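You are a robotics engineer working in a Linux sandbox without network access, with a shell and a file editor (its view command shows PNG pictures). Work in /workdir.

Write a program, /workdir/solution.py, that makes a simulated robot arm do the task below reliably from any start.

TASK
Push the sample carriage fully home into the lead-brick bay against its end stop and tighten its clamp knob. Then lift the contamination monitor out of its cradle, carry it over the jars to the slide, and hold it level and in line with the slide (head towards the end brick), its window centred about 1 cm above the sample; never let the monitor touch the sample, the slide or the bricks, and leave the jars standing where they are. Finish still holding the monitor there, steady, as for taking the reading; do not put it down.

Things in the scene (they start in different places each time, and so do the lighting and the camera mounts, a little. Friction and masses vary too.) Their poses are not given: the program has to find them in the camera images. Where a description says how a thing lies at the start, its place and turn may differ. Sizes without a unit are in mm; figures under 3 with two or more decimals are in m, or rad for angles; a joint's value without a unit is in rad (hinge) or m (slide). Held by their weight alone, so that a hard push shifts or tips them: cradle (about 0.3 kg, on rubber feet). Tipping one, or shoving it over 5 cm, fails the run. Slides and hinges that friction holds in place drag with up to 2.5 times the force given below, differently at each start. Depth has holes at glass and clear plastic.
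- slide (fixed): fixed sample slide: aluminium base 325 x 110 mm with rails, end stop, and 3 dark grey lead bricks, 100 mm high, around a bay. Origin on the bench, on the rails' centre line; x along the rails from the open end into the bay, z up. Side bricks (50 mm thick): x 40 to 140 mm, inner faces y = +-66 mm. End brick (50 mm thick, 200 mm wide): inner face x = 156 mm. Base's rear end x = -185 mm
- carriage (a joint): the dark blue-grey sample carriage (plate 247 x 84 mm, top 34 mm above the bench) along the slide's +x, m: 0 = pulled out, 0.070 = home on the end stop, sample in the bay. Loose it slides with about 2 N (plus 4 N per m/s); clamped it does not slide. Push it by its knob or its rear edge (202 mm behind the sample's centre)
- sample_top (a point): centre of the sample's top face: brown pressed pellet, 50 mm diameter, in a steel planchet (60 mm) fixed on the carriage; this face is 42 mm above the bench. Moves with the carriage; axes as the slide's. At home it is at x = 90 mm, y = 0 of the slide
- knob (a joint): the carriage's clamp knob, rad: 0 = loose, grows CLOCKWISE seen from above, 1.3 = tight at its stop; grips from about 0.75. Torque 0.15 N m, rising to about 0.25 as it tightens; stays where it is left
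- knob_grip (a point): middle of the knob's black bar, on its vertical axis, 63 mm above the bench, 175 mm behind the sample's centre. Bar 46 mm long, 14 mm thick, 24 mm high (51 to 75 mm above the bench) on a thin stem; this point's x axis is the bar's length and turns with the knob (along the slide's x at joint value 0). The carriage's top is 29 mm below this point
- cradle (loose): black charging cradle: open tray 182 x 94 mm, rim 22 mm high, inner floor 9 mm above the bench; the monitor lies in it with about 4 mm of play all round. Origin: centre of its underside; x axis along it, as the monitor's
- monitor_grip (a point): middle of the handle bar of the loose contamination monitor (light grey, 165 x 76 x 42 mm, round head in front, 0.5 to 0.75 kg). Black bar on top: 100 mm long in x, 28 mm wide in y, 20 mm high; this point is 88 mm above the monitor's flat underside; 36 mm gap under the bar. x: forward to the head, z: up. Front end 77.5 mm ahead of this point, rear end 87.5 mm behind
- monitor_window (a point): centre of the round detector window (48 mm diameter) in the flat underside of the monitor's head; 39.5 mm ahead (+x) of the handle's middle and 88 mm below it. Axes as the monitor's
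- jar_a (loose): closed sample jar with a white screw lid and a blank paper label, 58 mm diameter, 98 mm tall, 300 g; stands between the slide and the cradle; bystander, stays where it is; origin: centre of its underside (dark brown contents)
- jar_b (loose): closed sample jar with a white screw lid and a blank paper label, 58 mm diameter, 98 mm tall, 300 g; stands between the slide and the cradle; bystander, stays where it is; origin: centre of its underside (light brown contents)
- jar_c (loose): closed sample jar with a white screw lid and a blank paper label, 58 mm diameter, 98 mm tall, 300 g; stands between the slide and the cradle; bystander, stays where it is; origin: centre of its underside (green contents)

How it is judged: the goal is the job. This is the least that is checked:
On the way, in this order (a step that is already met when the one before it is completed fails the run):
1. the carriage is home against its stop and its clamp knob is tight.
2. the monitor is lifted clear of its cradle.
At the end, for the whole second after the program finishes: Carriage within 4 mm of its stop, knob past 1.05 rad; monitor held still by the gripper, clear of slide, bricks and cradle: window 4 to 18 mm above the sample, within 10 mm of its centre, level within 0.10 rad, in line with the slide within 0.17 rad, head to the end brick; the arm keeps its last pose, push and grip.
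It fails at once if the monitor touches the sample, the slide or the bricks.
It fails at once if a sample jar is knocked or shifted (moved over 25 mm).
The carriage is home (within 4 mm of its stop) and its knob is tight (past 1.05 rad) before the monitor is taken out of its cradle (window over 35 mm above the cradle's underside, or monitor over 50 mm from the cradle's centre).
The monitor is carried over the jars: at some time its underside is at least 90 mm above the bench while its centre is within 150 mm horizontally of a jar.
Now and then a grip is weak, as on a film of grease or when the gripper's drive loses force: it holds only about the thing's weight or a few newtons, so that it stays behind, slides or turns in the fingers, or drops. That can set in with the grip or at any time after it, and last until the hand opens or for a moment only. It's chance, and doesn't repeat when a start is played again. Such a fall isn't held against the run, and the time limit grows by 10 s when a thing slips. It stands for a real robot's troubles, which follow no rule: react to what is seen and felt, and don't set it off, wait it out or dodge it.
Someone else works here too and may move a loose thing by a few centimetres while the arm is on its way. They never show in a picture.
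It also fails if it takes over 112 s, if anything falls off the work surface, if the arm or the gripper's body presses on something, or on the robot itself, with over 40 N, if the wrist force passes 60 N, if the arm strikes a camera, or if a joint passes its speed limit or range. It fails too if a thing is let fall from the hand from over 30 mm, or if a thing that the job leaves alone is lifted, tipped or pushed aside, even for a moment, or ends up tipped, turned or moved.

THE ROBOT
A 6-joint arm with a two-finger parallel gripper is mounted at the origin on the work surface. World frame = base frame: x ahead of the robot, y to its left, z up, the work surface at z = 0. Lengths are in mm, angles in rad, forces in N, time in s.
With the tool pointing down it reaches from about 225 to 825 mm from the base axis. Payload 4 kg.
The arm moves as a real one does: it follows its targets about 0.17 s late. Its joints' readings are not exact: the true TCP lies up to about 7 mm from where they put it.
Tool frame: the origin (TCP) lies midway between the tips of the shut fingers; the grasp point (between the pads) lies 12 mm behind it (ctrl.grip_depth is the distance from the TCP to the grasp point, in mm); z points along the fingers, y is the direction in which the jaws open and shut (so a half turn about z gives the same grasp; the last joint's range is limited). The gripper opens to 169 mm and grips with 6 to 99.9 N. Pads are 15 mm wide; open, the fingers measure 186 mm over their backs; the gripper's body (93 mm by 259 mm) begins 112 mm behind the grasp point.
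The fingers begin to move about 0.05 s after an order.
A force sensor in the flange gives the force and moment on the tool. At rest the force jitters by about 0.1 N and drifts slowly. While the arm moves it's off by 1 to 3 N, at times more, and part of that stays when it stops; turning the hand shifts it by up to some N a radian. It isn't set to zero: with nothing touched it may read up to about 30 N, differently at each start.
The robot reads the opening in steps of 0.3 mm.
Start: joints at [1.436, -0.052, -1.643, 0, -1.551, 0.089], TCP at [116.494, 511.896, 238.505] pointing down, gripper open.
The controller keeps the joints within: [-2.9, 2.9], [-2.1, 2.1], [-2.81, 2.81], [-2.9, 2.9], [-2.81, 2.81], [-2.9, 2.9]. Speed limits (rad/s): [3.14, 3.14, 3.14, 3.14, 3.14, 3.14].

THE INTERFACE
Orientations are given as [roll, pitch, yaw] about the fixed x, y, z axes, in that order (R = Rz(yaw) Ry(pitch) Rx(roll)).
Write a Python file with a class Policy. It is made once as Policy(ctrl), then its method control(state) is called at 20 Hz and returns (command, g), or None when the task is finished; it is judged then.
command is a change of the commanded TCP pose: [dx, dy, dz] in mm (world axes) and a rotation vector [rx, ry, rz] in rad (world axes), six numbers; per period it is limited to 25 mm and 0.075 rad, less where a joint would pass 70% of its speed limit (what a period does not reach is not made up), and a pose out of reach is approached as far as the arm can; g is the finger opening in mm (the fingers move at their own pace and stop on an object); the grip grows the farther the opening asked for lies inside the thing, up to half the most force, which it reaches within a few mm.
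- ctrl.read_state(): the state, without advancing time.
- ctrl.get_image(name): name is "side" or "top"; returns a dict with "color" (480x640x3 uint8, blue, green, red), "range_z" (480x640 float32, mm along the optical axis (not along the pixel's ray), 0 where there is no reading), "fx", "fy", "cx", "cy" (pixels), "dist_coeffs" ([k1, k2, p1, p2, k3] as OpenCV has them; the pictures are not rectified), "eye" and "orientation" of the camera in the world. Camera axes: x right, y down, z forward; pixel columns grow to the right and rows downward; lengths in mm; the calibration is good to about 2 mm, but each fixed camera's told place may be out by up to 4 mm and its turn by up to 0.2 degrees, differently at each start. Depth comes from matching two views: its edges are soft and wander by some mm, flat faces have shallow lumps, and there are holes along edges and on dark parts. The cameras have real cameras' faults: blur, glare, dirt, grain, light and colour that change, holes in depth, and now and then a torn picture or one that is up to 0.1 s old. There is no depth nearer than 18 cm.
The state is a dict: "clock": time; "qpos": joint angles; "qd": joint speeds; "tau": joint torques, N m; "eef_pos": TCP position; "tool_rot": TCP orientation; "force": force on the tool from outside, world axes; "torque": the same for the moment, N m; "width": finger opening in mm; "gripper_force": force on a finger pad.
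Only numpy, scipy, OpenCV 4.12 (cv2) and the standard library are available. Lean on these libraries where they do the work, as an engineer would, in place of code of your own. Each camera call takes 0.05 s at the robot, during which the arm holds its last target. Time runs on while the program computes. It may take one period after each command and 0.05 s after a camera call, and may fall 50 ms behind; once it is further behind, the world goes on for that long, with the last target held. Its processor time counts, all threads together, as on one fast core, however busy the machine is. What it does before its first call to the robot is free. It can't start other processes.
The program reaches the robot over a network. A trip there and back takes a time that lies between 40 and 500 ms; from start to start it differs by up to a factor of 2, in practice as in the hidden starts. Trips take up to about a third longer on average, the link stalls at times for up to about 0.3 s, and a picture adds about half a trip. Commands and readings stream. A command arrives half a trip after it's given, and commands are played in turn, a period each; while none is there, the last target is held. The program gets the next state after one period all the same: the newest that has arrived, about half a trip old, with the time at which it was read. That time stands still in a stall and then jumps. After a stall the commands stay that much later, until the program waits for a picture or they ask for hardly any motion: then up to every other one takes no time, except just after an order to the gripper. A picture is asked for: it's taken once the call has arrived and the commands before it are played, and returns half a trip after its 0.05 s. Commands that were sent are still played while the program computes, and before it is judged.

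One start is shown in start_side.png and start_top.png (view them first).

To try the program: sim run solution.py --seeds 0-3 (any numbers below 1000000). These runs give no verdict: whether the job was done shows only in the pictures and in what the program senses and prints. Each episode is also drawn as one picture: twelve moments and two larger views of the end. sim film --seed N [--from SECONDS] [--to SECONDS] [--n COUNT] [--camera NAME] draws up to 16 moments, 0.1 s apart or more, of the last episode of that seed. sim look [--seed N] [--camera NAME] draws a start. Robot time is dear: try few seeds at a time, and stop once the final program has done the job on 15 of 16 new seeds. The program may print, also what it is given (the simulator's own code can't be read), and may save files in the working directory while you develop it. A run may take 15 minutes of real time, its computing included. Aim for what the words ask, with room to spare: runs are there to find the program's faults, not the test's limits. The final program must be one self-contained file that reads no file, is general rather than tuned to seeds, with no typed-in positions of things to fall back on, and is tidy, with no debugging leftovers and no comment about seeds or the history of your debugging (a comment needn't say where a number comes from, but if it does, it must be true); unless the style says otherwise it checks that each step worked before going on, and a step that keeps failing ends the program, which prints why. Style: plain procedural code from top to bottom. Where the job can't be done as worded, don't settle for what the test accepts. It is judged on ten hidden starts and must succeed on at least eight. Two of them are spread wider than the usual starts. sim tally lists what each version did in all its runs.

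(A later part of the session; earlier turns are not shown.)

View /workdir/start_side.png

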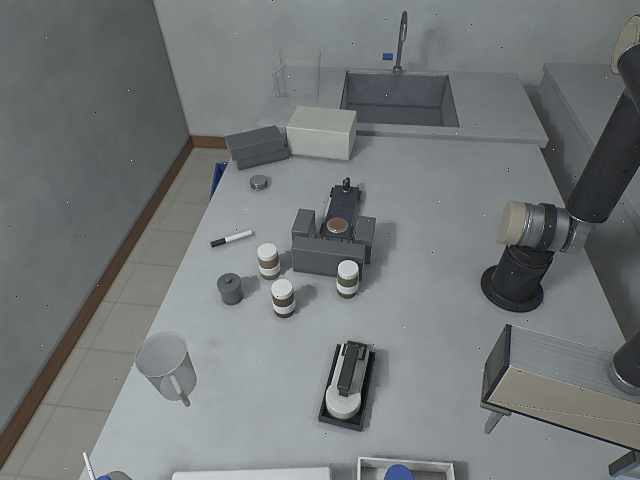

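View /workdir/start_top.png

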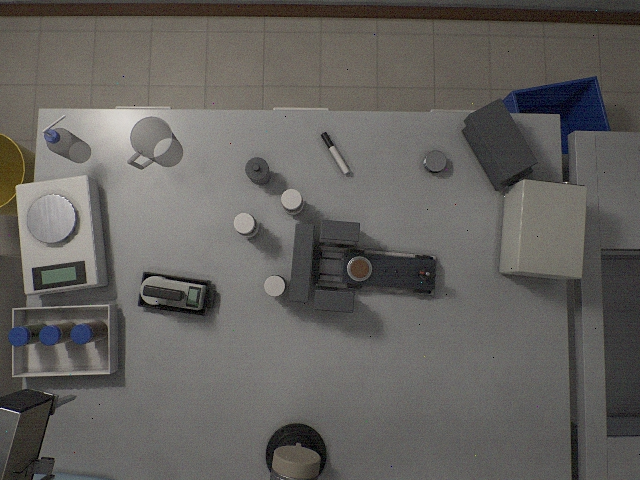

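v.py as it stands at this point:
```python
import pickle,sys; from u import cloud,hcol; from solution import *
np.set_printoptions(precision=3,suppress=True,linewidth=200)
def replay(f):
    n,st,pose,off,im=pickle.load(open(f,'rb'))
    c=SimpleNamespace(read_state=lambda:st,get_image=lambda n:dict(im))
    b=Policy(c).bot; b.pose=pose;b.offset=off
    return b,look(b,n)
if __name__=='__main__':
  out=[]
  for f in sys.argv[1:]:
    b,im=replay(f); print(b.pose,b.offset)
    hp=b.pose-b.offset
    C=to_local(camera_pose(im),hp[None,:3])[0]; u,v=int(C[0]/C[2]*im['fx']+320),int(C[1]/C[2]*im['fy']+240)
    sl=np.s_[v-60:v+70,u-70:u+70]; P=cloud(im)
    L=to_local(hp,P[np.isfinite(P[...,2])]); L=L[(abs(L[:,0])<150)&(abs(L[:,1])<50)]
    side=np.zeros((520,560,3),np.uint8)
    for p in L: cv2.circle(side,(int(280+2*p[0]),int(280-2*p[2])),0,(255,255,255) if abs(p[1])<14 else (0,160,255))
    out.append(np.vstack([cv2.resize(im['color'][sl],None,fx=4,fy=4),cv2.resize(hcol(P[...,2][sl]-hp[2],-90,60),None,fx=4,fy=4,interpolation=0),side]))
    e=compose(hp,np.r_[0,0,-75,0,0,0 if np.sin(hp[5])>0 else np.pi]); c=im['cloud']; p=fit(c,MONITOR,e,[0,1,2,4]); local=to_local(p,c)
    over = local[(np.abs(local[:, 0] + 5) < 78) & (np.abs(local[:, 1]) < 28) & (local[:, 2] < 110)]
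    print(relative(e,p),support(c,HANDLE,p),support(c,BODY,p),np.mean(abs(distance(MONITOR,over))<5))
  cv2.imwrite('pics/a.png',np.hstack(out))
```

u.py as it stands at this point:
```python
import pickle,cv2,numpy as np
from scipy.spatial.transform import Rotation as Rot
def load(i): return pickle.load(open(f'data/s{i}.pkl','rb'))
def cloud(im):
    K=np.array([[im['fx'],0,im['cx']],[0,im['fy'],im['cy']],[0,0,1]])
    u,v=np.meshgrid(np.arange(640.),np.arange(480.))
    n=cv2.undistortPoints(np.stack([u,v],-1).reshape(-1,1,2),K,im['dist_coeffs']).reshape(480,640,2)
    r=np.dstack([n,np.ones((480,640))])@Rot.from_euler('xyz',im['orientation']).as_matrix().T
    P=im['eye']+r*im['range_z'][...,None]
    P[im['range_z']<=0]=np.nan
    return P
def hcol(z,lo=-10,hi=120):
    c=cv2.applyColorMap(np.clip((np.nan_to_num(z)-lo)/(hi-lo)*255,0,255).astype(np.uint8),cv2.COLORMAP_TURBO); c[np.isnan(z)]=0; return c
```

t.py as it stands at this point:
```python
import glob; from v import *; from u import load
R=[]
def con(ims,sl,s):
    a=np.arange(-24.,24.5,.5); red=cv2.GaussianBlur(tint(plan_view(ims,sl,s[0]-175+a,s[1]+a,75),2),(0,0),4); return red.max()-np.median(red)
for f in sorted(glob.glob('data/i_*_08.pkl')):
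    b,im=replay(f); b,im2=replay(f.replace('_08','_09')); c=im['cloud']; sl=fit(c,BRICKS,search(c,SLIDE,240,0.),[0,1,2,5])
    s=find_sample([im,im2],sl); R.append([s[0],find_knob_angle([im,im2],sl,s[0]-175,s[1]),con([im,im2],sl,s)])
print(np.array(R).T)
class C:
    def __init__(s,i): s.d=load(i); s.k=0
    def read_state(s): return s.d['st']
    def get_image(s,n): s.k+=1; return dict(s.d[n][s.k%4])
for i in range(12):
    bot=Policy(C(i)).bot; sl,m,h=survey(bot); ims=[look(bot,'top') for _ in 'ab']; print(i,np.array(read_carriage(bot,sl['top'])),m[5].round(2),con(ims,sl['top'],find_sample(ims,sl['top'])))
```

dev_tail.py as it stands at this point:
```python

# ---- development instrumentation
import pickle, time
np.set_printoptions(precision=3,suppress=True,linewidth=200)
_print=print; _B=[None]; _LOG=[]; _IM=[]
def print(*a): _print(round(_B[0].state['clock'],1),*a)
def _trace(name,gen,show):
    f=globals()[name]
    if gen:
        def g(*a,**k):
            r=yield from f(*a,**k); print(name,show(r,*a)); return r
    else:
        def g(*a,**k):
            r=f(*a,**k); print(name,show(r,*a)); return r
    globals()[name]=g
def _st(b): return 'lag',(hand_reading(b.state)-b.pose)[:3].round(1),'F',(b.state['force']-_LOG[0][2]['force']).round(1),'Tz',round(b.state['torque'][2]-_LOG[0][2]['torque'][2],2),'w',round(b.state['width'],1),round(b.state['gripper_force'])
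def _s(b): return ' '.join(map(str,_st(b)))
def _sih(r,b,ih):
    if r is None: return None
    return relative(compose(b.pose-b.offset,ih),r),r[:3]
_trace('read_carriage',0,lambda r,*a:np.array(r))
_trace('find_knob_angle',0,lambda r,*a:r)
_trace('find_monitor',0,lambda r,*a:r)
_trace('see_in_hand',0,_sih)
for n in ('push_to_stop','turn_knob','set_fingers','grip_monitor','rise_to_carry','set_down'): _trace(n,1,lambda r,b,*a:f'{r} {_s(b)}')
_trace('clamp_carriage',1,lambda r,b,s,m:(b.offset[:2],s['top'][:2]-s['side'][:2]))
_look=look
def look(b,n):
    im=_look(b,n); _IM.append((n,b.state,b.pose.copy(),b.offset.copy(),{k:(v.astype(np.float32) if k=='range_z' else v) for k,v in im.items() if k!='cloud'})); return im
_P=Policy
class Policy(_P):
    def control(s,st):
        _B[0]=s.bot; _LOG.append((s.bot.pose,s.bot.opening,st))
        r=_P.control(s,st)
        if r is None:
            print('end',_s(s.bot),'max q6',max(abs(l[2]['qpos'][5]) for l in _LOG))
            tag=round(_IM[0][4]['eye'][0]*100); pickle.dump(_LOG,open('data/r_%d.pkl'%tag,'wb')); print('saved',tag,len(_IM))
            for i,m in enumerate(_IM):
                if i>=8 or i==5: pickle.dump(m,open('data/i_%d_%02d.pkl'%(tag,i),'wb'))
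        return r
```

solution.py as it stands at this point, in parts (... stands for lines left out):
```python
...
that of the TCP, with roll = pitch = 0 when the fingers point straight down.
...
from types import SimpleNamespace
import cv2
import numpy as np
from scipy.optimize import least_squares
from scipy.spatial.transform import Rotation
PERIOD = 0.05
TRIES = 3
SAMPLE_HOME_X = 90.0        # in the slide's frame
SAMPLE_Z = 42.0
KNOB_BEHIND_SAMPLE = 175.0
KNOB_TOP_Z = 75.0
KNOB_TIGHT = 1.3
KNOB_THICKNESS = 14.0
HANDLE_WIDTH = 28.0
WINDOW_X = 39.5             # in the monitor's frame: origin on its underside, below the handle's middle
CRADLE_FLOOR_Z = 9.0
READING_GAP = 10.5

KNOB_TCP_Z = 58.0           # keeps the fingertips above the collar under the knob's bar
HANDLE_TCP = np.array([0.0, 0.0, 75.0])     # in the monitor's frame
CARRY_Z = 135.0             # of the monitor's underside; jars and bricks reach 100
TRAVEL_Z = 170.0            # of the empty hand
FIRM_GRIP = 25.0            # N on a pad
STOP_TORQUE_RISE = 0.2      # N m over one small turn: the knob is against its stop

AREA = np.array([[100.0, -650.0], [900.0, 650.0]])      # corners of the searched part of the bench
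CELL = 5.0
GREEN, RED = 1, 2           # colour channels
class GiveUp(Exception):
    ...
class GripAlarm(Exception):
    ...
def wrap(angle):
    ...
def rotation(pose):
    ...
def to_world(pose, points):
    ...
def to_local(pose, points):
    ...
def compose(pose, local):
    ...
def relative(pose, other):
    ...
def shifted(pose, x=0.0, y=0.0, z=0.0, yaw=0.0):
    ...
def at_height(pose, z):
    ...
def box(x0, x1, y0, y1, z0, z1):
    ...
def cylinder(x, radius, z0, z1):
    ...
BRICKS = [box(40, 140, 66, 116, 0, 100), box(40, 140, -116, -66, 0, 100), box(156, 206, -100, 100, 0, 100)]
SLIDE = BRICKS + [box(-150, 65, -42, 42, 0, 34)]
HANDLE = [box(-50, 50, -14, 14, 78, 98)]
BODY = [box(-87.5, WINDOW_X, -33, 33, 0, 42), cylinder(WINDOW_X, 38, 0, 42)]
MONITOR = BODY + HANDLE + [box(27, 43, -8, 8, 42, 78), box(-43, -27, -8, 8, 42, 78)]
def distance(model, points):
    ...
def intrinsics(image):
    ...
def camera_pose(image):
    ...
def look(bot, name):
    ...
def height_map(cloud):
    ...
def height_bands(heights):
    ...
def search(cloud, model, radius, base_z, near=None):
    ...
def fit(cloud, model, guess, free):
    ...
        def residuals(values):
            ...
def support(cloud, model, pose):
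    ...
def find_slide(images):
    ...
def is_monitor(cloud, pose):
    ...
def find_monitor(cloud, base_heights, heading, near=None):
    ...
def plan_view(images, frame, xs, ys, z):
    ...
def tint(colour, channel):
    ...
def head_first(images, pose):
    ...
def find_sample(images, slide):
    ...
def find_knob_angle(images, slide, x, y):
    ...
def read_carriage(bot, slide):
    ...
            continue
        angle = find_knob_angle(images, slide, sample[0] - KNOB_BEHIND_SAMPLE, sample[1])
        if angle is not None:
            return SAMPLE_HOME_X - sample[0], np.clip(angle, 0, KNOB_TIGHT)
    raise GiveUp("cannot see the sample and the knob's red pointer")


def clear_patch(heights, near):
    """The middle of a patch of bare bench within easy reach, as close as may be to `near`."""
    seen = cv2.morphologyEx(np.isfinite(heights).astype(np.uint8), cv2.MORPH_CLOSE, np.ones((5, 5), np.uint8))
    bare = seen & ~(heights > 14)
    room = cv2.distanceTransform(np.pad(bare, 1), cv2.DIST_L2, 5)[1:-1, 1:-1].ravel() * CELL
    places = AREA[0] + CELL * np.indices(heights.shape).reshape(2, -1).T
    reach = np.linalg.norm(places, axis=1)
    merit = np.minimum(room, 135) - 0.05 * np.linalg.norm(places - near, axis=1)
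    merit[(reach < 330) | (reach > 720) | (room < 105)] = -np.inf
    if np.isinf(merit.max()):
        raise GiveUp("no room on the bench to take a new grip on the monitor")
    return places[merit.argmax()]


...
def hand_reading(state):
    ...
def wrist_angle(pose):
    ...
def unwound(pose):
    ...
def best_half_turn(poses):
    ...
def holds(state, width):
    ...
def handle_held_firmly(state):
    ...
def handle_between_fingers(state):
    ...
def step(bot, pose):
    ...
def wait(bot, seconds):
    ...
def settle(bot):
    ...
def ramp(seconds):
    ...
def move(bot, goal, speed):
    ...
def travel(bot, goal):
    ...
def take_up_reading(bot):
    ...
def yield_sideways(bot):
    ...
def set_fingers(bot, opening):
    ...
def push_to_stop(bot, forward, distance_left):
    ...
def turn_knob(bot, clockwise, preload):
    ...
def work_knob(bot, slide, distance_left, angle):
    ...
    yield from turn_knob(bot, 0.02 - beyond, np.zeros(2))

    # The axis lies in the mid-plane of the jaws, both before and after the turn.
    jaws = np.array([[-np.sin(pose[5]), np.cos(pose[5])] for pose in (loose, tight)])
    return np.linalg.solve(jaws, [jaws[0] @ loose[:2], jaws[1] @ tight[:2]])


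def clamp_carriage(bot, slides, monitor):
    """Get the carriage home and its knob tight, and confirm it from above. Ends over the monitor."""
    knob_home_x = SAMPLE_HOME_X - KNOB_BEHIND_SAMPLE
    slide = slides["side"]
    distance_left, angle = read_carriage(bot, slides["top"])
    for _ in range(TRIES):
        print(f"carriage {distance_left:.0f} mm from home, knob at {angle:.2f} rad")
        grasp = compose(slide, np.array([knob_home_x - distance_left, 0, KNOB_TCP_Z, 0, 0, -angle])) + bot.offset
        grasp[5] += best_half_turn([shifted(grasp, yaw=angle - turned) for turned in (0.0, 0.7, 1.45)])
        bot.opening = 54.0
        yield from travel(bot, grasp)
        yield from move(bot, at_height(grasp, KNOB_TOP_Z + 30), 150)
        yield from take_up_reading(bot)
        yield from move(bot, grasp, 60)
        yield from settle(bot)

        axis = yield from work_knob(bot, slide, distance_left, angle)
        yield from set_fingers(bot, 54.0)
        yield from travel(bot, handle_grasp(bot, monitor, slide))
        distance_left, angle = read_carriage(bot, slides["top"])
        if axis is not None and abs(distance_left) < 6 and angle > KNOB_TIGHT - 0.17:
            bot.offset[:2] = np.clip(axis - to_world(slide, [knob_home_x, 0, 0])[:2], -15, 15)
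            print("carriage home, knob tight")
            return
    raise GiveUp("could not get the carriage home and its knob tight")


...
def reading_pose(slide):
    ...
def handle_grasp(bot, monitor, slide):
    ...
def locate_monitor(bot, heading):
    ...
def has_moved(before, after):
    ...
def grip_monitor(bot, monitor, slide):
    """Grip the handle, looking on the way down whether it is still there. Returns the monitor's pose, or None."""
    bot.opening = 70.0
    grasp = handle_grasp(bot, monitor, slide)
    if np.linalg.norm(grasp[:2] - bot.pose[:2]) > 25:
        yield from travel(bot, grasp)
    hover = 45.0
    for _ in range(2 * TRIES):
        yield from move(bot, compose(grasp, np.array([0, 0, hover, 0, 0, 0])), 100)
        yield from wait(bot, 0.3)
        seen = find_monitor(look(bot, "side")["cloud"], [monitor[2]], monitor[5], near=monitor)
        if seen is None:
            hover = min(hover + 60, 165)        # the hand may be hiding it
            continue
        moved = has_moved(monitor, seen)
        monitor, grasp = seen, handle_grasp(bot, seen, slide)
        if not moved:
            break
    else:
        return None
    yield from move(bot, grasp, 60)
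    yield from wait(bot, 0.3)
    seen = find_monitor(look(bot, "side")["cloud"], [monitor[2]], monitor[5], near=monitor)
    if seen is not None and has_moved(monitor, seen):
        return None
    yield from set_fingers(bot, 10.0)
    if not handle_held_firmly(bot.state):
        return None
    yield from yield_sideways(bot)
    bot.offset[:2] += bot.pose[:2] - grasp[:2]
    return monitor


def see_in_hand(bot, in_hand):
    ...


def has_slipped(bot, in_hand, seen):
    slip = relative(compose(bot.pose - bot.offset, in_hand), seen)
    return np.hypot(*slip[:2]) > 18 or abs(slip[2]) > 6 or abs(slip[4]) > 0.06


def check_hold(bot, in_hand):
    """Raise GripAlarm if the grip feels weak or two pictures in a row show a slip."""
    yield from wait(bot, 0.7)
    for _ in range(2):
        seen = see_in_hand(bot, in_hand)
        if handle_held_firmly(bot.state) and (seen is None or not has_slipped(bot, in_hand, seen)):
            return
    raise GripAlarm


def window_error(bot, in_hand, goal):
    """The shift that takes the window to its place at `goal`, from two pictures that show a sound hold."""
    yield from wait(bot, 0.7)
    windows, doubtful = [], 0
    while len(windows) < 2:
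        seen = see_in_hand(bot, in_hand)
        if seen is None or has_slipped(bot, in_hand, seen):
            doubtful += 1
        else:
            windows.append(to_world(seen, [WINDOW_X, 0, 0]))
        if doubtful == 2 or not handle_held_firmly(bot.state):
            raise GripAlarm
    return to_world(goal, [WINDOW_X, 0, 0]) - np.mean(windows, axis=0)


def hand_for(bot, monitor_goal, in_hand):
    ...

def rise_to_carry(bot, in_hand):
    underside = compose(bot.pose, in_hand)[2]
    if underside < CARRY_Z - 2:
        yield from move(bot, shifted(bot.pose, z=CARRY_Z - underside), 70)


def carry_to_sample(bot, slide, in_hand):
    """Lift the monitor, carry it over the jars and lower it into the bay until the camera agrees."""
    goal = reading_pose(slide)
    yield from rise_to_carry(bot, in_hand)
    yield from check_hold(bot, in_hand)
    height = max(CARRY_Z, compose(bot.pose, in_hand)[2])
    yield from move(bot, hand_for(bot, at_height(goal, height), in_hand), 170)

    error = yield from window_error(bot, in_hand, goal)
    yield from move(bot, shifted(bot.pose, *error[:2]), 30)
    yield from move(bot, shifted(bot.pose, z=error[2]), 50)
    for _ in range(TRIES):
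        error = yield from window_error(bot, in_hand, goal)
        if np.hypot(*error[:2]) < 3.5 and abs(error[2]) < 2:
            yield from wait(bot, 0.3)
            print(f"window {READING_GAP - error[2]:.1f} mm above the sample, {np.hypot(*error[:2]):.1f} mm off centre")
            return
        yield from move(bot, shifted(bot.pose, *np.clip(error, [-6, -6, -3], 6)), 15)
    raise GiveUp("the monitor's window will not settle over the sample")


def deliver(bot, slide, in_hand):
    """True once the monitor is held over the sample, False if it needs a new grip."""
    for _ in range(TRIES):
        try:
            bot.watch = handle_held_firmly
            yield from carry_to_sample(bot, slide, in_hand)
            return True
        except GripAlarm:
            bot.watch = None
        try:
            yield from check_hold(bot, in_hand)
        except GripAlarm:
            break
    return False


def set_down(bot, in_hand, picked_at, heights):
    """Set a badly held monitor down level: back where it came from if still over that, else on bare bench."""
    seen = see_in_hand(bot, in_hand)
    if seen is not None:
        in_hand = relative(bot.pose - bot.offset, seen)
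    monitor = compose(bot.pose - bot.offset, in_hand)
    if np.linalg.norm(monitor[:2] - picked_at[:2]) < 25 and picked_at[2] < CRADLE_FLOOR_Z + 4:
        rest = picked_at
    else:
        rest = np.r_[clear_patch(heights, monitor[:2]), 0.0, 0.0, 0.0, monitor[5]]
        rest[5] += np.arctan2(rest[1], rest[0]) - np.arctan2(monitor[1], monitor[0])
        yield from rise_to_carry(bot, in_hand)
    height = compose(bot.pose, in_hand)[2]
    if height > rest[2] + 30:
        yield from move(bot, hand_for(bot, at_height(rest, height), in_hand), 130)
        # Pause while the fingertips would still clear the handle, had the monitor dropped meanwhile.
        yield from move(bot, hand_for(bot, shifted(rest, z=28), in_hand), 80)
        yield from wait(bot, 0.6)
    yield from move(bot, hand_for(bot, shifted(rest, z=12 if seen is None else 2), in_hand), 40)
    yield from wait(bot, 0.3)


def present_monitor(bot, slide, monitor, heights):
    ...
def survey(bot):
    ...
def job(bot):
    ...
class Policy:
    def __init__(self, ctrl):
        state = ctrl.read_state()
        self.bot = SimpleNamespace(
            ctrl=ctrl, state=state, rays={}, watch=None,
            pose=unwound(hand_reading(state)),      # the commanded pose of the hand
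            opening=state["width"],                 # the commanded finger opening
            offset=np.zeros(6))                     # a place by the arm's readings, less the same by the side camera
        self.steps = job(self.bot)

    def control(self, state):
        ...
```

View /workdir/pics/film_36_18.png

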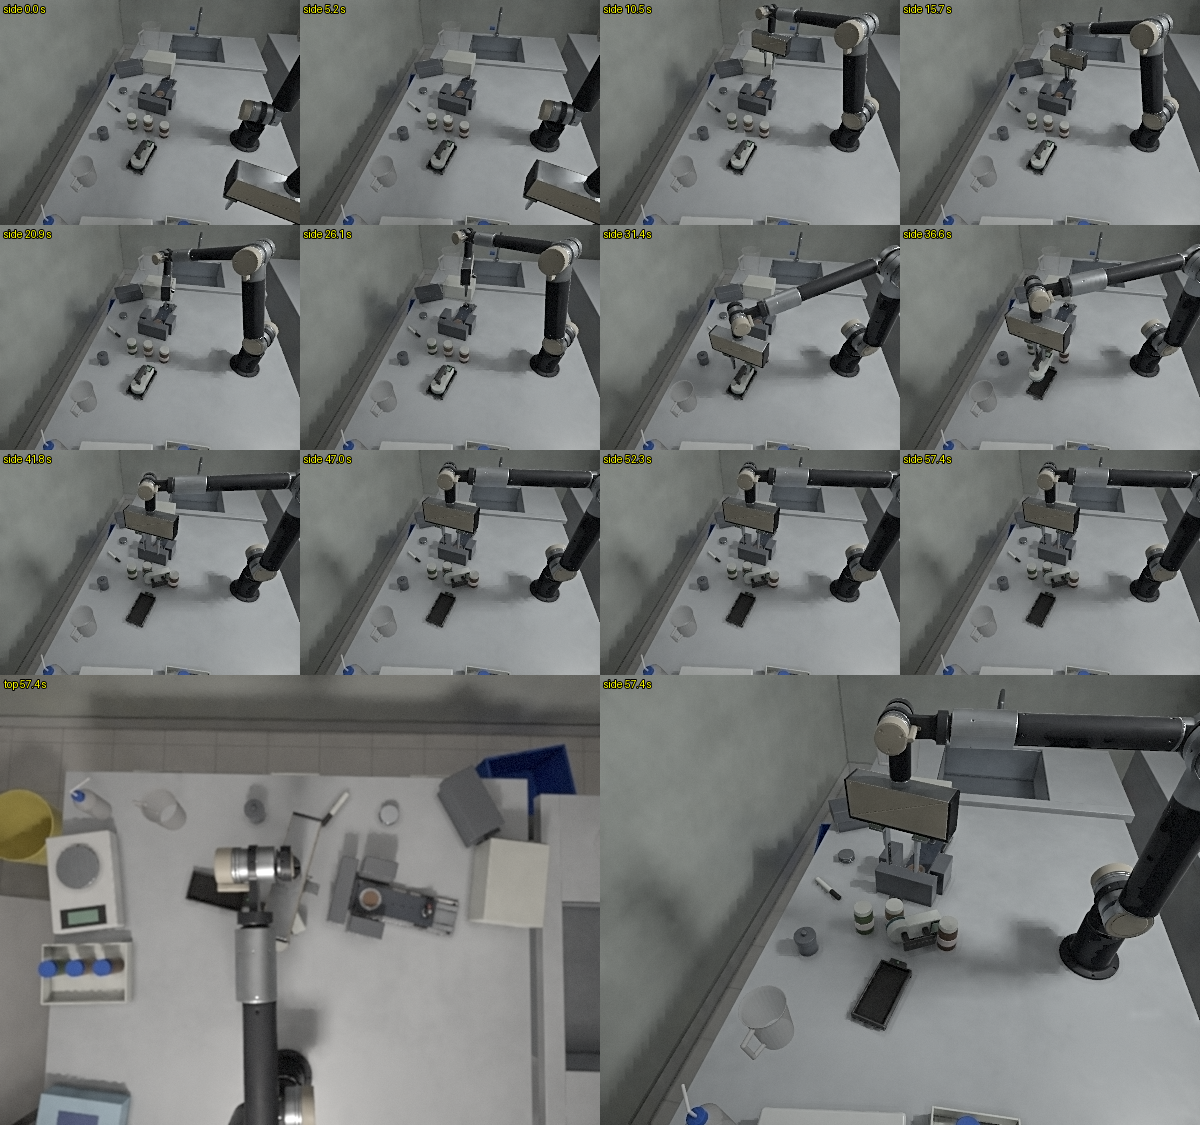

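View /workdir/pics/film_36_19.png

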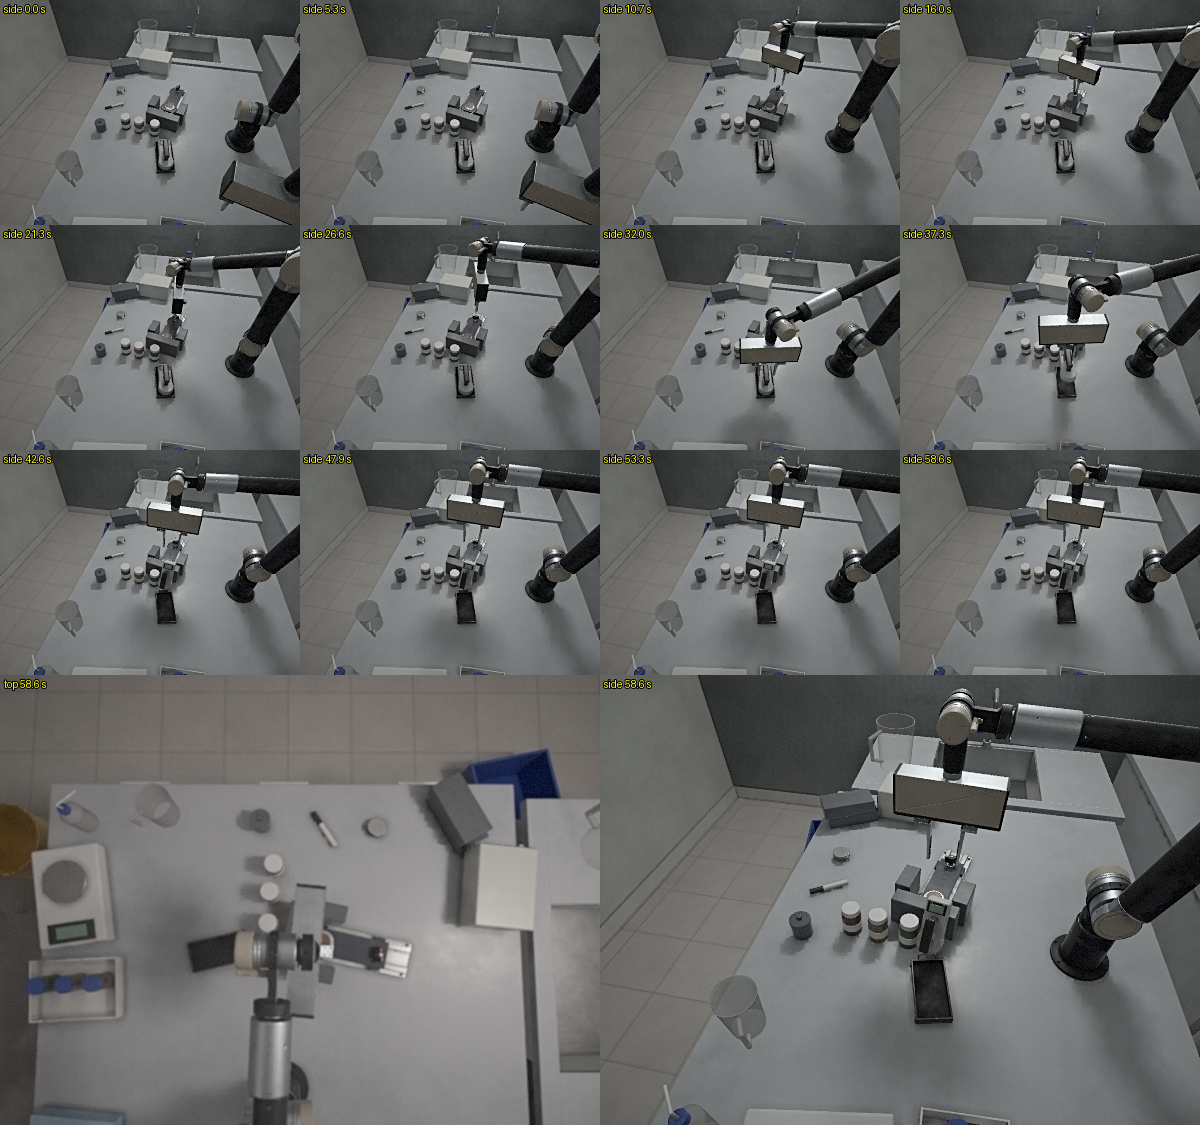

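```bash
cd /workdir; python3 - <<'E'
s=open('solution.py').read()
def between(a,b,new):
    global s
    i=s.index(a); j=s.index(b,i); s=s[:i]+new+s[j:]
def rep(a,b):
    global s
    assert s.count(a)==1,a; s=s.replace(a,b)
rep('def clear_patch(','''def cell_places(heights):
    return AREA[0] + CELL * np.indices(heights.shape).reshape(2, -1).T


def find_jars(heights, slide, monitor):
    """The x, y of each round thing of a jar's height and width."""
    tops = np.c_[cell_places(heights), np.full(heights.size, 95.0)]
    known = np.minimum(distance(BRICKS, to_local(slide, tops)), distance(HANDLE, to_local(monitor, tops))) < 10
    lids = (np.abs(heights - JAR_HEIGHT) < 10) & ~known.reshape(heights.shape)
    lids = cv2.morphologyEx(lids.astype(np.uint8), cv2.MORPH_OPEN, np.ones((3, 3), np.uint8))
    _, _, stats, centres = cv2.connectedComponentsWithStats(lids, connectivity=4)
    spans = stats[:, [cv2.CC_STAT_WIDTH, cv2.CC_STAT_HEIGHT]] * CELL
    return AREA[0] + CELL * centres[np.all(np.abs(spans - JAR_WIDTH) < 18, axis=1), ::-1]


def detour_over_jars(jars, start, end):
    """A place to pass on the way from start to end so as to go over the jars; None if the straight way does."""
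    way = end - start
    fractions = np.clip((jars - start) @ way / max(way @ way, 1.0), 0, 1)
    misses = jars - (start + fractions[:, None] * way)
    gaps = np.linalg.norm(misses, axis=1)
    if len(jars) == 0 or gaps.min() < 90:
        return None
    nearest = gaps.argmin()
    return jars[nearest] - misses[nearest] * 50 / gaps[nearest]


def clear_patch(''')
rep('    places = AREA[0] + CELL * np.indices(heights.shape).reshape(2, -1).T\n    reach','    places = cell_places(heights)\n    reach')
rep('READING_GAP = 10.5\n','JAR_WIDTH, JAR_HEIGHT = 58.0, 98.0\nREADING_GAP = 10.5\n')
between('def check_hold(','def window_error(','''def check_hold(bot, in_hand):
    """Raise GripAlarm if the grip feels weak or two pictures in a row show a slip."""
    yield from wait(bot, 0.7)
    for _ in range(2):
        if not handle_held_firmly(bot.state):
            break
        seen = see_in_hand(bot, in_hand)
        if seen is None or not has_slipped(bot, in_hand, seen):
            return
    raise GripAlarm


''')
between('def carry_to_sample(','    error = yield from window_error','''def carry_to_sample(bot, scene, in_hand):
    """Lift the monitor, carry it over the jars and lower it into the bay until the camera agrees."""
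    goal = reading_pose(scene.slide)
    yield from rise_to_carry(bot, in_hand)
    yield from check_hold(bot, in_hand)
    above = hand_for(bot, at_height(goal, max(CARRY_Z, compose(bot.pose, in_hand)[2])), in_hand)
    detour = None if bot.passed_jars else detour_over_jars(scene.jars, bot.pose[:2], above[:2])
    if detour is not None:
        yield from move(bot, np.r_[detour, above[2:5], (bot.pose[5] + unwound(above)[5]) / 2], 170)
    yield from move(bot, above, 170)
    bot.passed_jars = True

''')
rep('def deliver(bot, slide, in_hand):','def deliver(bot, scene, in_hand):'); rep('carry_to_sample(bot, slide, in_hand)','carry_to_sample(bot, scene, in_hand)')
between('def set_down(','class Policy','''def set_down(bot, scene, in_hand, picked_at):
    """Set a badly held monitor down level: back where it came from if still over that, else on bare bench."""
    monitor = compose(bot.pose - bot.offset, in_hand)
    if np.linalg.norm(monitor[:2] - picked_at[:2]) < 25 and picked_at[2] < CRADLE_FLOOR_Z + 4:
        rest = picked_at
    else:
        rest = np.r_[clear_patch(scene.heights, monitor[:2]), 0.0, 0.0, 0.0, monitor[5]]
        rest[5] += np.arctan2(rest[1], rest[0]) - np.arctan2(monitor[1], monitor[0])
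        yield from rise_to_carry(bot, in_hand)
        yield from move(bot, hand_for(bot, at_height(rest, max(CARRY_Z, monitor[2])), in_hand), 130)
    yield from wait(bot, 0.5)
    seen = see_in_hand(bot, in_hand)
    if seen is not None:
        in_hand = relative(bot.pose - bot.offset, seen)
    if compose(bot.pose, in_hand)[2] > rest[2] + 30:
        # Pause while the fingertips would still clear the handle, had the monitor dropped meanwhile.
        yield from move(bot, hand_for(bot, shifted(rest, z=28), in_hand), 80)
        yield from wait(bot, 0.6)
    yield from move(bot, hand_for(bot, shifted(rest, z=12 if seen is None else 2), in_hand), 40)
    yield from wait(bot, 0.3)


def present_monitor(bot, scene):
    """Take the monitor to the sample, with a new grip whenever it slips or drops."""
    monitor = scene.monitor
    for _ in range(TRIES + 1):
        picked_at = yield from grip_monitor(bot, monitor, scene.slide)
        heading = monitor[5]
        if picked_at is None:
            print("no firm grip on the monitor's handle")
        else:
            in_hand = relative(bot.pose - bot.offset, picked_at)
            if (yield from deliver(bot, scene, in_hand)):
                return
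            print("the hold on the monitor is weak or has slipped")
            bot.watch = handle_between_fingers
            try:
                yield from set_down(bot, scene, in_hand, picked_at)
            except GripAlarm:
                print("the monitor dropped out of the fingers")
            bot.watch = None
            heading = compose(bot.pose, in_hand)[5]
        yield from set_fingers(bot, HANDLE_OPENING)
        yield from move(bot, np.r_[bot.pose[:2], max(bot.pose[2] + 40, TRAVEL_Z), 0.0, 0.0, bot.pose[5]], 100)
        monitor = locate_monitor(bot, heading)
    raise GiveUp("could not keep a firm hold on the monitor")


# ---------------------------------------------------------------- the job

def survey(bot):
    """Find everything while the arm is still out of the cameras' way."""
    for _ in range(TRIES):
        images = {name: [look(bot, name) for _ in range(3)] for name in ("top", "side")}
        slides = find_slide(images)
        above = np.vstack([image["cloud"] for image in images["top"]])
        rough = head_first(images["top"], search(above, MONITOR, 125, CRADLE_FLOOR_Z))
        monitor = find_monitor(images["side"][-1]["cloud"], [CRADLE_FLOOR_Z], rough[5], near=rough)
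        if slides is not None and monitor is not None:
            heights = np.fmin.reduce([height_map(image["cloud"]) for image in images["top"]])
            return SimpleNamespace(slide=slides["side"], slide_from_top=slides["top"], monitor=monitor,
                                   heights=heights, jars=find_jars(heights, slides["top"], rough))
    raise GiveUp("cannot find the slide and the monitor")


def job(bot):
    scene = survey(bot)
    # Until the knob has been felt, the arm aims halfway between what the two cameras say.
    bot.offset[:2] = (scene.slide_from_top[:2] - scene.slide[:2]) / 2
    yield from clamp_carriage(bot, scene)
    yield from present_monitor(bot, scene)


''')
rep('def clamp_carriage(bot, slides, monitor):','def clamp_carriage(bot, scene):')
rep('    slide = slides["side"]\n','    slide = scene.slide\n')
s=s.replace('read_carriage(bot, slides["top"])','read_carriage(bot, scene.slide_from_top)')
rep('travel(bot, handle_grasp(bot, monitor, slide))','travel(bot, handle_grasp(bot, scene.monitor, slide))')
rep('bot.opening = 70.0','bot.opening = HANDLE_OPENING'); rep('bot.opening = 54.0','bot.opening = KNOB_OPENING'); rep('set_fingers(bot, 54.0)','set_fingers(bot, KNOB_OPENING)')
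rep('KNOB_TCP_Z = 58.0 ','KNOB_OPENING = 54.0\nHANDLE_OPENING = 70.0\nKNOB_TCP_Z = 58.0 ')
rep('''ctrl=ctrl, state=state, rays={}, watch=None,
''','''ctrl=ctrl, state=state, rays={}, passed_jars=False,
            watch=None,                             # a test that every state must pass while carrying
''')
open('solution.py','w').write(s)
d=open('dev_tail.py').read().replace("lambda r,b,s,m:(b.offset[:2],s['top'][:2]-s['side'][:2])","lambda r,b,s:(b.offset[:2],len(s.jars))").replace("_trace('find_monitor'","_trace('detour_over_jars',0,lambda r,*a:r)\n_trace('find_monitor'")
open('dev_tail.py','w').write(d)
E
cat > t.py <<'E'
from v import *; from u import load
class C:
    def __init__(s,i): s.d=load(i); s.k=0
    def read_state(s): return s.d['st']
    def get_image(s,n): s.k+=1; return dict(s.d[n][s.k%4])
for i in range(12):
    sc=survey(Policy(C(i)).bot); print(i,sc.jars.round().tolist(),detour_over_jars(sc.jars,sc.monitor[:2],reading_pose(sc.slide)[:2]),detour_over_jars(sc.jars[:0],sc.monitor[:2],sc.monitor[:2]))
E
python3 t.py; cat solution.py | sed -n '/^# -* moving/,$p'
```

```text
0 [[294.0, -31.0], [333.0, 549.0], [579.0, -3.0], [671.0, -25.0]] [529.742   3.633] None
1 [[320.0, 550.0], [320.0, 628.0], [405.0, 10.0], [547.0, 35.0], [675.0, 35.0]] None None
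2 [[323.0, 624.0], [479.0, 117.0], [600.0, 53.0], [669.0, -33.0]] None None
3 [[322.0, 540.0], [320.0, 620.0], [387.0, -59.0], [444.0, 37.0], [691.0, -9.0]] None None
4 [[320.0, 622.0], [326.0, 544.0], [475.0, -3.0], [565.0, -39.0], [631.0, 44.0]] None None
5 [[328.0, 624.0], [395.0, -105.0], [555.0, -60.0], [626.0, 20.0]] None None
6 [[316.0, 620.0], [323.0, 538.0], [418.0, -15.0], [512.0, 0.0], [604.0, 26.0]] None None
7 [[514.0, 45.0], [681.0, 76.0]] None None
8 [[316.0, 621.0], [321.0, 538.0], [441.0, 77.0], [481.0, -44.0]] None None
9 [[319.0, 619.0], [325.0, 544.0], [447.0, -0.0], [553.0, -18.0], [645.0, -8.0]] None None
10 [[312.0, -100.0], [315.0, 622.0], [639.0, 120.0]] None None
11 [[324.0, 542.0], [432.0, 16.0], [438.0, -70.0], [685.0, 20.0]] [487.521 -78.739] None
# ---------------------------------------------------------------- moving

def hand_reading(state):
    down = Rotation.from_euler("xyz", state["tool_rot"]) * Rotation.from_euler("x", np.pi)
    return np.r_[state["eef_pos"], down.as_euler("xyz")]


def wrist_angle(pose):
    """The last joint's angle, roughly, for a hand that points down."""
    return wrap(np.arctan2(pose[1], pose[0]) + 0.09 - pose[5])


def unwound(pose):
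    """The same pose with the yaw chosen so that the last joint gets there without passing its limit."""
    return np.r_[pose[:5], np.arctan2(pose[1], pose[0]) + 0.09 - wrist_angle(pose)]


def best_half_turn(poses):
    """0 or pi: the way round for the hand that keeps the last joint farthest from its limits."""
    return min((0.0, np.pi), key=lambda turn: max(abs(wrist_angle(shifted(pose, yaw=turn))) for pose in poses))


def holds(state, width):
    return abs(state["width"] - width) < 3.5 and state["gripper_force"] > FIRM_GRIP


def handle_held_firmly(state):
    return holds(state, HANDLE_WIDTH)


def handle_between_fingers(state):
    return state["width"] > HANDLE_WIDTH - 6


def step(bot, pose):
    """Send one command; raises GripAlarm if the state that comes back fails the test in bot.watch."""
    turn = (rotation(pose) * rotation(bot.pose).inv()).as_rotvec()
    command = np.r_[pose[:3] - bot.pose[:3], turn]
    bot.pose = pose
    yield command, bot.opening
    if bot.watch and not bot.watch(bot.state):
        raise GripAlarm


def wait(bot, seconds):
    for _ in range(round(seconds / PERIOD)):
        yield from step(bot, bot.pose)


def settle(bot):
    """Wait out the link's delay, then until the readings show arm and fingers at rest."""
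    yield from wait(bot, 0.6)
    for _ in range(12):
        before = bot.state
        yield from wait(bot, 0.2)
        now = bot.state
        if (now["clock"] - before["clock"] > 0.1 and abs(now["width"] - before["width"]) < 0.5
                and np.linalg.norm(now["eef_pos"] - before["eef_pos"]) < 0.4 and np.abs(now["qd"]).max() < 0.03):
            return


def ramp(seconds):
    """Fractions from 0 to 1, one per period, with a soft start and stop."""
    count = int(max(seconds, 0.4) / PERIOD)
    return (1 - np.cos(np.pi * np.arange(1, count + 1) / count)) / 2


def move(bot, goal, speed):
    """Go to `goal` in a straight line at a mean speed of at most `speed` mm/s."""
    start = bot.pose
    change = unwound(goal) - start
    for fraction in ramp(max(np.linalg.norm(change[:3]) / speed, np.abs(change[3:]).max() / 0.7)):
        yield from step(bot, start + fraction * change)


def travel(bot, goal):
    """Take the empty hand over everything on the bench to a place above `goal`."""
    height = max(TRAVEL_Z, goal[2] + 60, bot.pose[2])
    if bot.pose[2] < height - 5:
        yield from move(bot, at_height(bot.pose, height), 130)
    yield from move(bot, at_height(goal, height), 230)


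def take_up_reading(bot):
    """At rest and touching nothing, the arm is where it was told to be: renew the record of that."""
    yield from settle(bot)
    bot.pose = unwound(hand_reading(bot.state))


def yield_sideways(bot):
    """Move the target to where the gripped thing holds the hand, which takes the side load off."""
    x, y = bot.state["eef_pos"][:2] - bot.pose[:2]
    yield from move(bot, shifted(bot.pose, x, y), 30)


def set_fingers(bot, opening):
    bot.opening = opening
    yield from wait(bot, 0.3)
    yield from settle(bot)


# ---------------------------------------------------------------- the carriage and its knob

def push_to_stop(bot, forward, distance_left):
    """Push the gripped knob along `forward` until the hand no longer follows its target."""
    yield from move(bot, shifted(bot.pose, *(forward * (distance_left + 4))), 35)
    yield from settle(bot)
    for _ in range(4):
        before = bot.state["eef_pos"][:2]
        yield from move(bot, shifted(bot.pose, *(forward * 4)), 15)
        yield from settle(bot)
        if not holds(bot.state, KNOB_THICKNESS):
            return False
        if (bot.state["eef_pos"][:2] - before) @ forward < 1.5:
            return True
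    return False


def turn_knob(bot, clockwise, preload):
    """Turn the gripped knob; the hand follows it round its axis, its target leading by `preload`."""
    start, anchor = bot.pose, bot.state["eef_pos"][:2]
    for fraction in ramp(abs(clockwise) / 0.45):
        target = anchor + np.clip(bot.state["eef_pos"][:2] - anchor, -14, 14) + preload
        xy = bot.pose[:2] + 0.15 * (target - bot.pose[:2])
        yield from step(bot, np.r_[xy, start[2:5], start[5] - clockwise * fraction])
    yield from settle(bot)


def work_knob(bot, slide, distance_left, angle):
    """With the knob gripped, push the carriage home and tighten. Returns the knob's axis as felt, or None."""
    forward = np.array([np.cos(slide[5]), np.sin(slide[5])])
    yield from set_fingers(bot, 0.0)
    if not holds(bot.state, KNOB_THICKNESS):
        return None
    yield from yield_sideways(bot)
    if angle > 0.5:
        yield from turn_knob(bot, 0.2 - angle, np.zeros(2))
        angle = 0.2
    if not (yield from push_to_stop(bot, forward, distance_left)):
        return None
    loose = hand_reading(bot.state)

    yield from turn_knob(bot, KNOB_TIGHT - angle, 3.5 * forward)
    beyond = 0.0
    for _ in range(4):
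        if not holds(bot.state, KNOB_THICKNESS):
            return None
        torque = bot.state["torque"][2]
        yield from turn_knob(bot, 0.05, 3.5 * forward)
        beyond += 0.05
        if bot.state["torque"][2] - torque > STOP_TORQUE_RISE:
            break
    else:
        return None
    tight = hand_reading(bot.state)
    yield from turn_knob(bot, 0.02 - beyond, np.zeros(2))

    # The axis lies in the mid-plane of the jaws, both before and after the turn.
    jaws = np.array([[-np.sin(pose[5]), np.cos(pose[5])] for pose in (loose, tight)])
    return np.linalg.solve(jaws, [jaws[0] @ loose[:2], jaws[1] @ tight[:2]])


def clamp_carriage(bot, scene):
    """Get the carriage home and its knob tight, and confirm it from above. Ends over the monitor."""
    knob_home_x = SAMPLE_HOME_X - KNOB_BEHIND_SAMPLE
    slide = scene.slide
    distance_left, angle = read_carriage(bot, scene.slide_from_top)
    for _ in range(TRIES):
        print(f"carriage {distance_left:.0f} mm from home, knob at {angle:.2f} rad")
        grasp = compose(slide, np.array([knob_home_x - distance_left, 0, KNOB_TCP_Z, 0, 0, -angle])) + bot.offset
        grasp[5] += best_half_turn([shifted(grasp, yaw=angle - turned) for turned in (0.0, 0.7, 1.45)])
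        bot.opening = KNOB_OPENING
        yield from travel(bot, grasp)
        yield from move(bot, at_height(grasp, KNOB_TOP_Z + 30), 150)
        yield from take_up_reading(bot)
        yield from move(bot, grasp, 60)
        yield from settle(bot)

        axis = yield from work_knob(bot, slide, distance_left, angle)
        yield from set_fingers(bot, KNOB_OPENING)
        yield from travel(bot, handle_grasp(bot, scene.monitor, slide))
        distance_left, angle = read_carriage(bot, scene.slide_from_top)
        if axis is not None and abs(distance_left) < 6 and angle > KNOB_TIGHT - 0.17:
            bot.offset[:2] = np.clip(axis - to_world(slide, [knob_home_x, 0, 0])[:2], -15, 15)
            print("carriage home, knob tight")
            return
    raise GiveUp("could not get the carriage home and its knob tight")


# ---------------------------------------------------------------- the monitor

def reading_pose(slide):
    return compose(slide, np.array([SAMPLE_HOME_X - WINDOW_X, 0, SAMPLE_Z + READING_GAP, 0, 0, 0]))


def handle_grasp(bot, monitor, slide):
    """The hand's pose on the handle, the way round that also suits the reading."""
    turn = best_half_turn([monitor, reading_pose(slide)])
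    return compose(monitor, np.r_[HANDLE_TCP, 0, 0, turn]) + bot.offset


def locate_monitor(bot, heading):
    """Find the monitor wherever it lies: on the bench, in its cradle, or on top of something."""
    for _ in range(TRIES):
        side, top = look(bot, "side")["cloud"], look(bot, "top")["cloud"]
        for cloud in (side, top):
            monitor = find_monitor(cloud, (6, 36, 66, 96), heading)
            if monitor is not None:
                return monitor
    raise GiveUp("cannot find the monitor lying handle up")


def has_moved(before, after):
    return np.linalg.norm(after[:3] - before[:3]) > 6 or abs(wrap(after[5] - before[5])) > 0.12


def grip_monitor(bot, monitor, slide):
    """Grip the handle, looking on the way down whether it is still there. Returns the monitor's pose, or None."""
    bot.opening = HANDLE_OPENING
    grasp = handle_grasp(bot, monitor, slide)
    if np.linalg.norm(grasp[:2] - bot.pose[:2]) > 25:
        yield from travel(bot, grasp)
    hover = 45.0
    for _ in range(2 * TRIES):
        yield from move(bot, compose(grasp, np.array([0, 0, hover, 0, 0, 0])), 100)
        yield from wait(bot, 0.3)
        seen = find_monitor(look(bot, "side")["cloud"], [monitor[2]], monitor[5], near=monitor)
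        if seen is None:
            hover = min(hover + 60, 165)        # the hand may be hiding it
            continue
        moved = has_moved(monitor, seen)
        monitor, grasp = seen, handle_grasp(bot, seen, slide)
        if not moved:
            break
    else:
        return None
    yield from move(bot, grasp, 60)
    yield from wait(bot, 0.3)
    seen = find_monitor(look(bot, "side")["cloud"], [monitor[2]], monitor[5], near=monitor)
    if seen is not None and has_moved(monitor, seen):
        return None
    yield from set_fingers(bot, 10.0)
    if not handle_held_firmly(bot.state):
        return None
    yield from yield_sideways(bot)
    bot.offset[:2] += bot.pose[:2] - grasp[:2]
    return monitor


def see_in_hand(bot, in_hand):
    """The held monitor's pose as the side camera sees it, or None. `in_hand` is where it should be."""
    cloud = look(bot, "side")["cloud"]
    expected = compose(bot.pose - bot.offset, in_hand)
    pose = fit(cloud, MONITOR, expected, [0, 1, 2, 4])
    if not is_monitor(cloud, pose) or abs(pose[4] - expected[4]) > 0.1 or abs(pose[2] - expected[2]) > 6:
        pivot = to_world(expected, HANDLE_TCP)
        for tilt in (-0.25, 0.0, 0.25):
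            guess = expected + [0, 0, 0, 0, tilt, 0]
            guess[:3] += pivot - to_world(guess, HANDLE_TCP) - [0, 0, 10]
            guess = fit(cloud, MONITOR, guess, [0, 1, 2, 4])
            pose = max(pose, guess, key=lambda candidate: support(cloud, MONITOR, candidate))
    return pose if is_monitor(cloud, pose) else None


def has_slipped(bot, in_hand, seen):
    slip = relative(compose(bot.pose - bot.offset, in_hand), seen)
    return np.hypot(*slip[:2]) > 18 or abs(slip[2]) > 6 or abs(slip[4]) > 0.06


def check_hold(bot, in_hand):
    """Raise GripAlarm if the grip feels weak or two pictures in a row show a slip."""
    yield from wait(bot, 0.7)
    for _ in range(2):
        if not handle_held_firmly(bot.state):
            break
        seen = see_in_hand(bot, in_hand)
        if seen is None or not has_slipped(bot, in_hand, seen):
            return
    raise GripAlarm


def window_error(bot, in_hand, goal):
    """The shift that takes the window to its place at `goal`, from two pictures that show a sound hold."""
    yield from wait(bot, 0.7)
    windows, doubtful = [], 0
    while len(windows) < 2:
        seen = see_in_hand(bot, in_hand)
        if seen is None or has_slipped(bot, in_hand, seen):
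            doubtful += 1
        else:
            windows.append(to_world(seen, [WINDOW_X, 0, 0]))
        if doubtful == 2 or not handle_held_firmly(bot.state):
            raise GripAlarm
    return to_world(goal, [WINDOW_X, 0, 0]) - np.mean(windows, axis=0)


def hand_for(bot, monitor_goal, in_hand):
    """The hand's pose that brings the held monitor to `monitor_goal`."""
    return compose(monitor_goal, relative(in_hand, np.zeros(6))) + bot.offset


def rise_to_carry(bot, in_hand):
    underside = compose(bot.pose, in_hand)[2]
    if underside < CARRY_Z - 2:
        yield from move(bot, shifted(bot.pose, z=CARRY_Z - underside), 70)


def carry_to_sample(bot, scene, in_hand):
    """Lift the monitor, carry it over the jars and lower it into the bay until the camera agrees."""
    goal = reading_pose(scene.slide)
    yield from rise_to_carry(bot, in_hand)
    yield from check_hold(bot, in_hand)
    above = hand_for(bot, at_height(goal, max(CARRY_Z, compose(bot.pose, in_hand)[2])), in_hand)
    detour = None if bot.passed_jars else detour_over_jars(scene.jars, bot.pose[:2], above[:2])
    if detour is not None:
        yield from move(bot, np.r_[detour, above[2:5], (bot.pose[5] + unwound(above)[5]) / 2], 170)
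    yield from move(bot, above, 170)
    bot.passed_jars = True

    error = yield from window_error(bot, in_hand, goal)
    yield from move(bot, shifted(bot.pose, *error[:2]), 30)
    yield from move(bot, shifted(bot.pose, z=error[2]), 50)
    for _ in range(TRIES):
        error = yield from window_error(bot, in_hand, goal)
        if np.hypot(*error[:2]) < 3.5 and abs(error[2]) < 2:
            yield from wait(bot, 0.3)
            print(f"window {READING_GAP - error[2]:.1f} mm above the sample, {np.hypot(*error[:2]):.1f} mm off centre")
            return
        yield from move(bot, shifted(bot.pose, *np.clip(error, [-6, -6, -3], 6)), 15)
    raise GiveUp("the monitor's window will not settle over the sample")


def deliver(bot, scene, in_hand):
    """True once the monitor is held over the sample, False if it needs a new grip."""
    for _ in range(TRIES):
        try:
            bot.watch = handle_held_firmly
            yield from carry_to_sample(bot, scene, in_hand)
            return True
        except GripAlarm:
            bot.watch = None
        try:
            yield from check_hold(bot, in_hand)
        except GripAlarm:
            break
    return False


def set_down(bot, scene, in_hand, picked_at):
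    """Set a badly held monitor down level: back where it came from if still over that, else on bare bench."""
    monitor = compose(bot.pose - bot.offset, in_hand)
    if np.linalg.norm(monitor[:2] - picked_at[:2]) < 25 and picked_at[2] < CRADLE_FLOOR_Z + 4:
        rest = picked_at
    else:
        rest = np.r_[clear_patch(scene.heights, monitor[:2]), 0.0, 0.0, 0.0, monitor[5]]
        rest[5] += np.arctan2(rest[1], rest[0]) - np.arctan2(monitor[1], monitor[0])
        yield from rise_to_carry(bot, in_hand)
        yield from move(bot, hand_for(bot, at_height(rest, max(CARRY_Z, monitor[2])), in_hand), 130)
    yield from wait(bot, 0.5)
    seen = see_in_hand(bot, in_hand)
    if seen is not None:
        in_hand = relative(bot.pose - bot.offset, seen)
    if compose(bot.pose, in_hand)[2] > rest[2] + 30:
        # Pause while the fingertips would still clear the handle, had the monitor dropped meanwhile.
        yield from move(bot, hand_for(bot, shifted(rest, z=28), in_hand), 80)
        yield from wait(bot, 0.6)
    yield from move(bot, hand_for(bot, shifted(rest, z=12 if seen is None else 2), in_hand), 40)
    yield from wait(bot, 0.3)


def present_monitor(bot, scene):
    """Take the monitor to the sample, with a new grip whenever it slips or drops."""
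    monitor = scene.monitor
    for _ in range(TRIES + 1):
        picked_at = yield from grip_monitor(bot, monitor, scene.slide)
        heading = monitor[5]
        if picked_at is None:
            print("no firm grip on the monitor's handle")
        else:
            in_hand = relative(bot.pose - bot.offset, picked_at)
            if (yield from deliver(bot, scene, in_hand)):
                return
            print("the hold on the monitor is weak or has slipped")
            bot.watch = handle_between_fingers
            try:
                yield from set_down(bot, scene, in_hand, picked_at)
            except GripAlarm:
                print("the monitor dropped out of the fingers")
            bot.watch = None
            heading = compose(bot.pose, in_hand)[5]
        yield from set_fingers(bot, HANDLE_OPENING)
        yield from move(bot, np.r_[bot.pose[:2], max(bot.pose[2] + 40, TRAVEL_Z), 0.0, 0.0, bot.pose[5]], 100)
        monitor = locate_monitor(bot, heading)
    raise GiveUp("could not keep a firm hold on the monitor")


# ---------------------------------------------------------------- the job

def survey(bot):
    """Find everything while the arm is still out of the cameras' way."""
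    for _ in range(TRIES):
        images = {name: [look(bot, name) for _ in range(3)] for name in ("top", "side")}
        slides = find_slide(images)
        above = np.vstack([image["cloud"] for image in images["top"]])
        rough = head_first(images["top"], search(above, MONITOR, 125, CRADLE_FLOOR_Z))
        monitor = find_monitor(images["side"][-1]["cloud"], [CRADLE_FLOOR_Z], rough[5], near=rough)
        if slides is not None and monitor is not None:
            heights = np.fmin.reduce([height_map(image["cloud"]) for image in images["top"]])
            return SimpleNamespace(slide=slides["side"], slide_from_top=slides["top"], monitor=monitor,
                                   heights=heights, jars=find_jars(heights, slides["top"], rough))
    raise GiveUp("cannot find the slide and the monitor")


def job(bot):
    scene = survey(bot)
    # Until the knob has been felt, the arm aims halfway between what the two cameras say.
    bot.offset[:2] = (scene.slide_from_top[:2] - scene.slide[:2]) / 2
    yield from clamp_carriage(bot, scene)
    yield from present_monitor(bot, scene)


class Policy:
    def __init__(self, ctrl):
        state = ctrl.read_state()
        self.bot = SimpleNamespace(
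            ctrl=ctrl, state=state, rays={}, passed_jars=False,
            watch=None,                             # a test that every state must pass while carrying
            pose=unwound(hand_reading(state)),      # the commanded pose of the hand
            opening=state["width"],                 # the commanded finger opening
            offset=np.zeros(6))                     # a place by the arm's readings, less the same by the side camera
        self.steps = job(self.bot)

    def control(self, state):
        self.bot.state = state
        try:
            return next(self.steps, None)
        except GiveUp as reason:
            print(f"stopped: {reason}")
            return None
```

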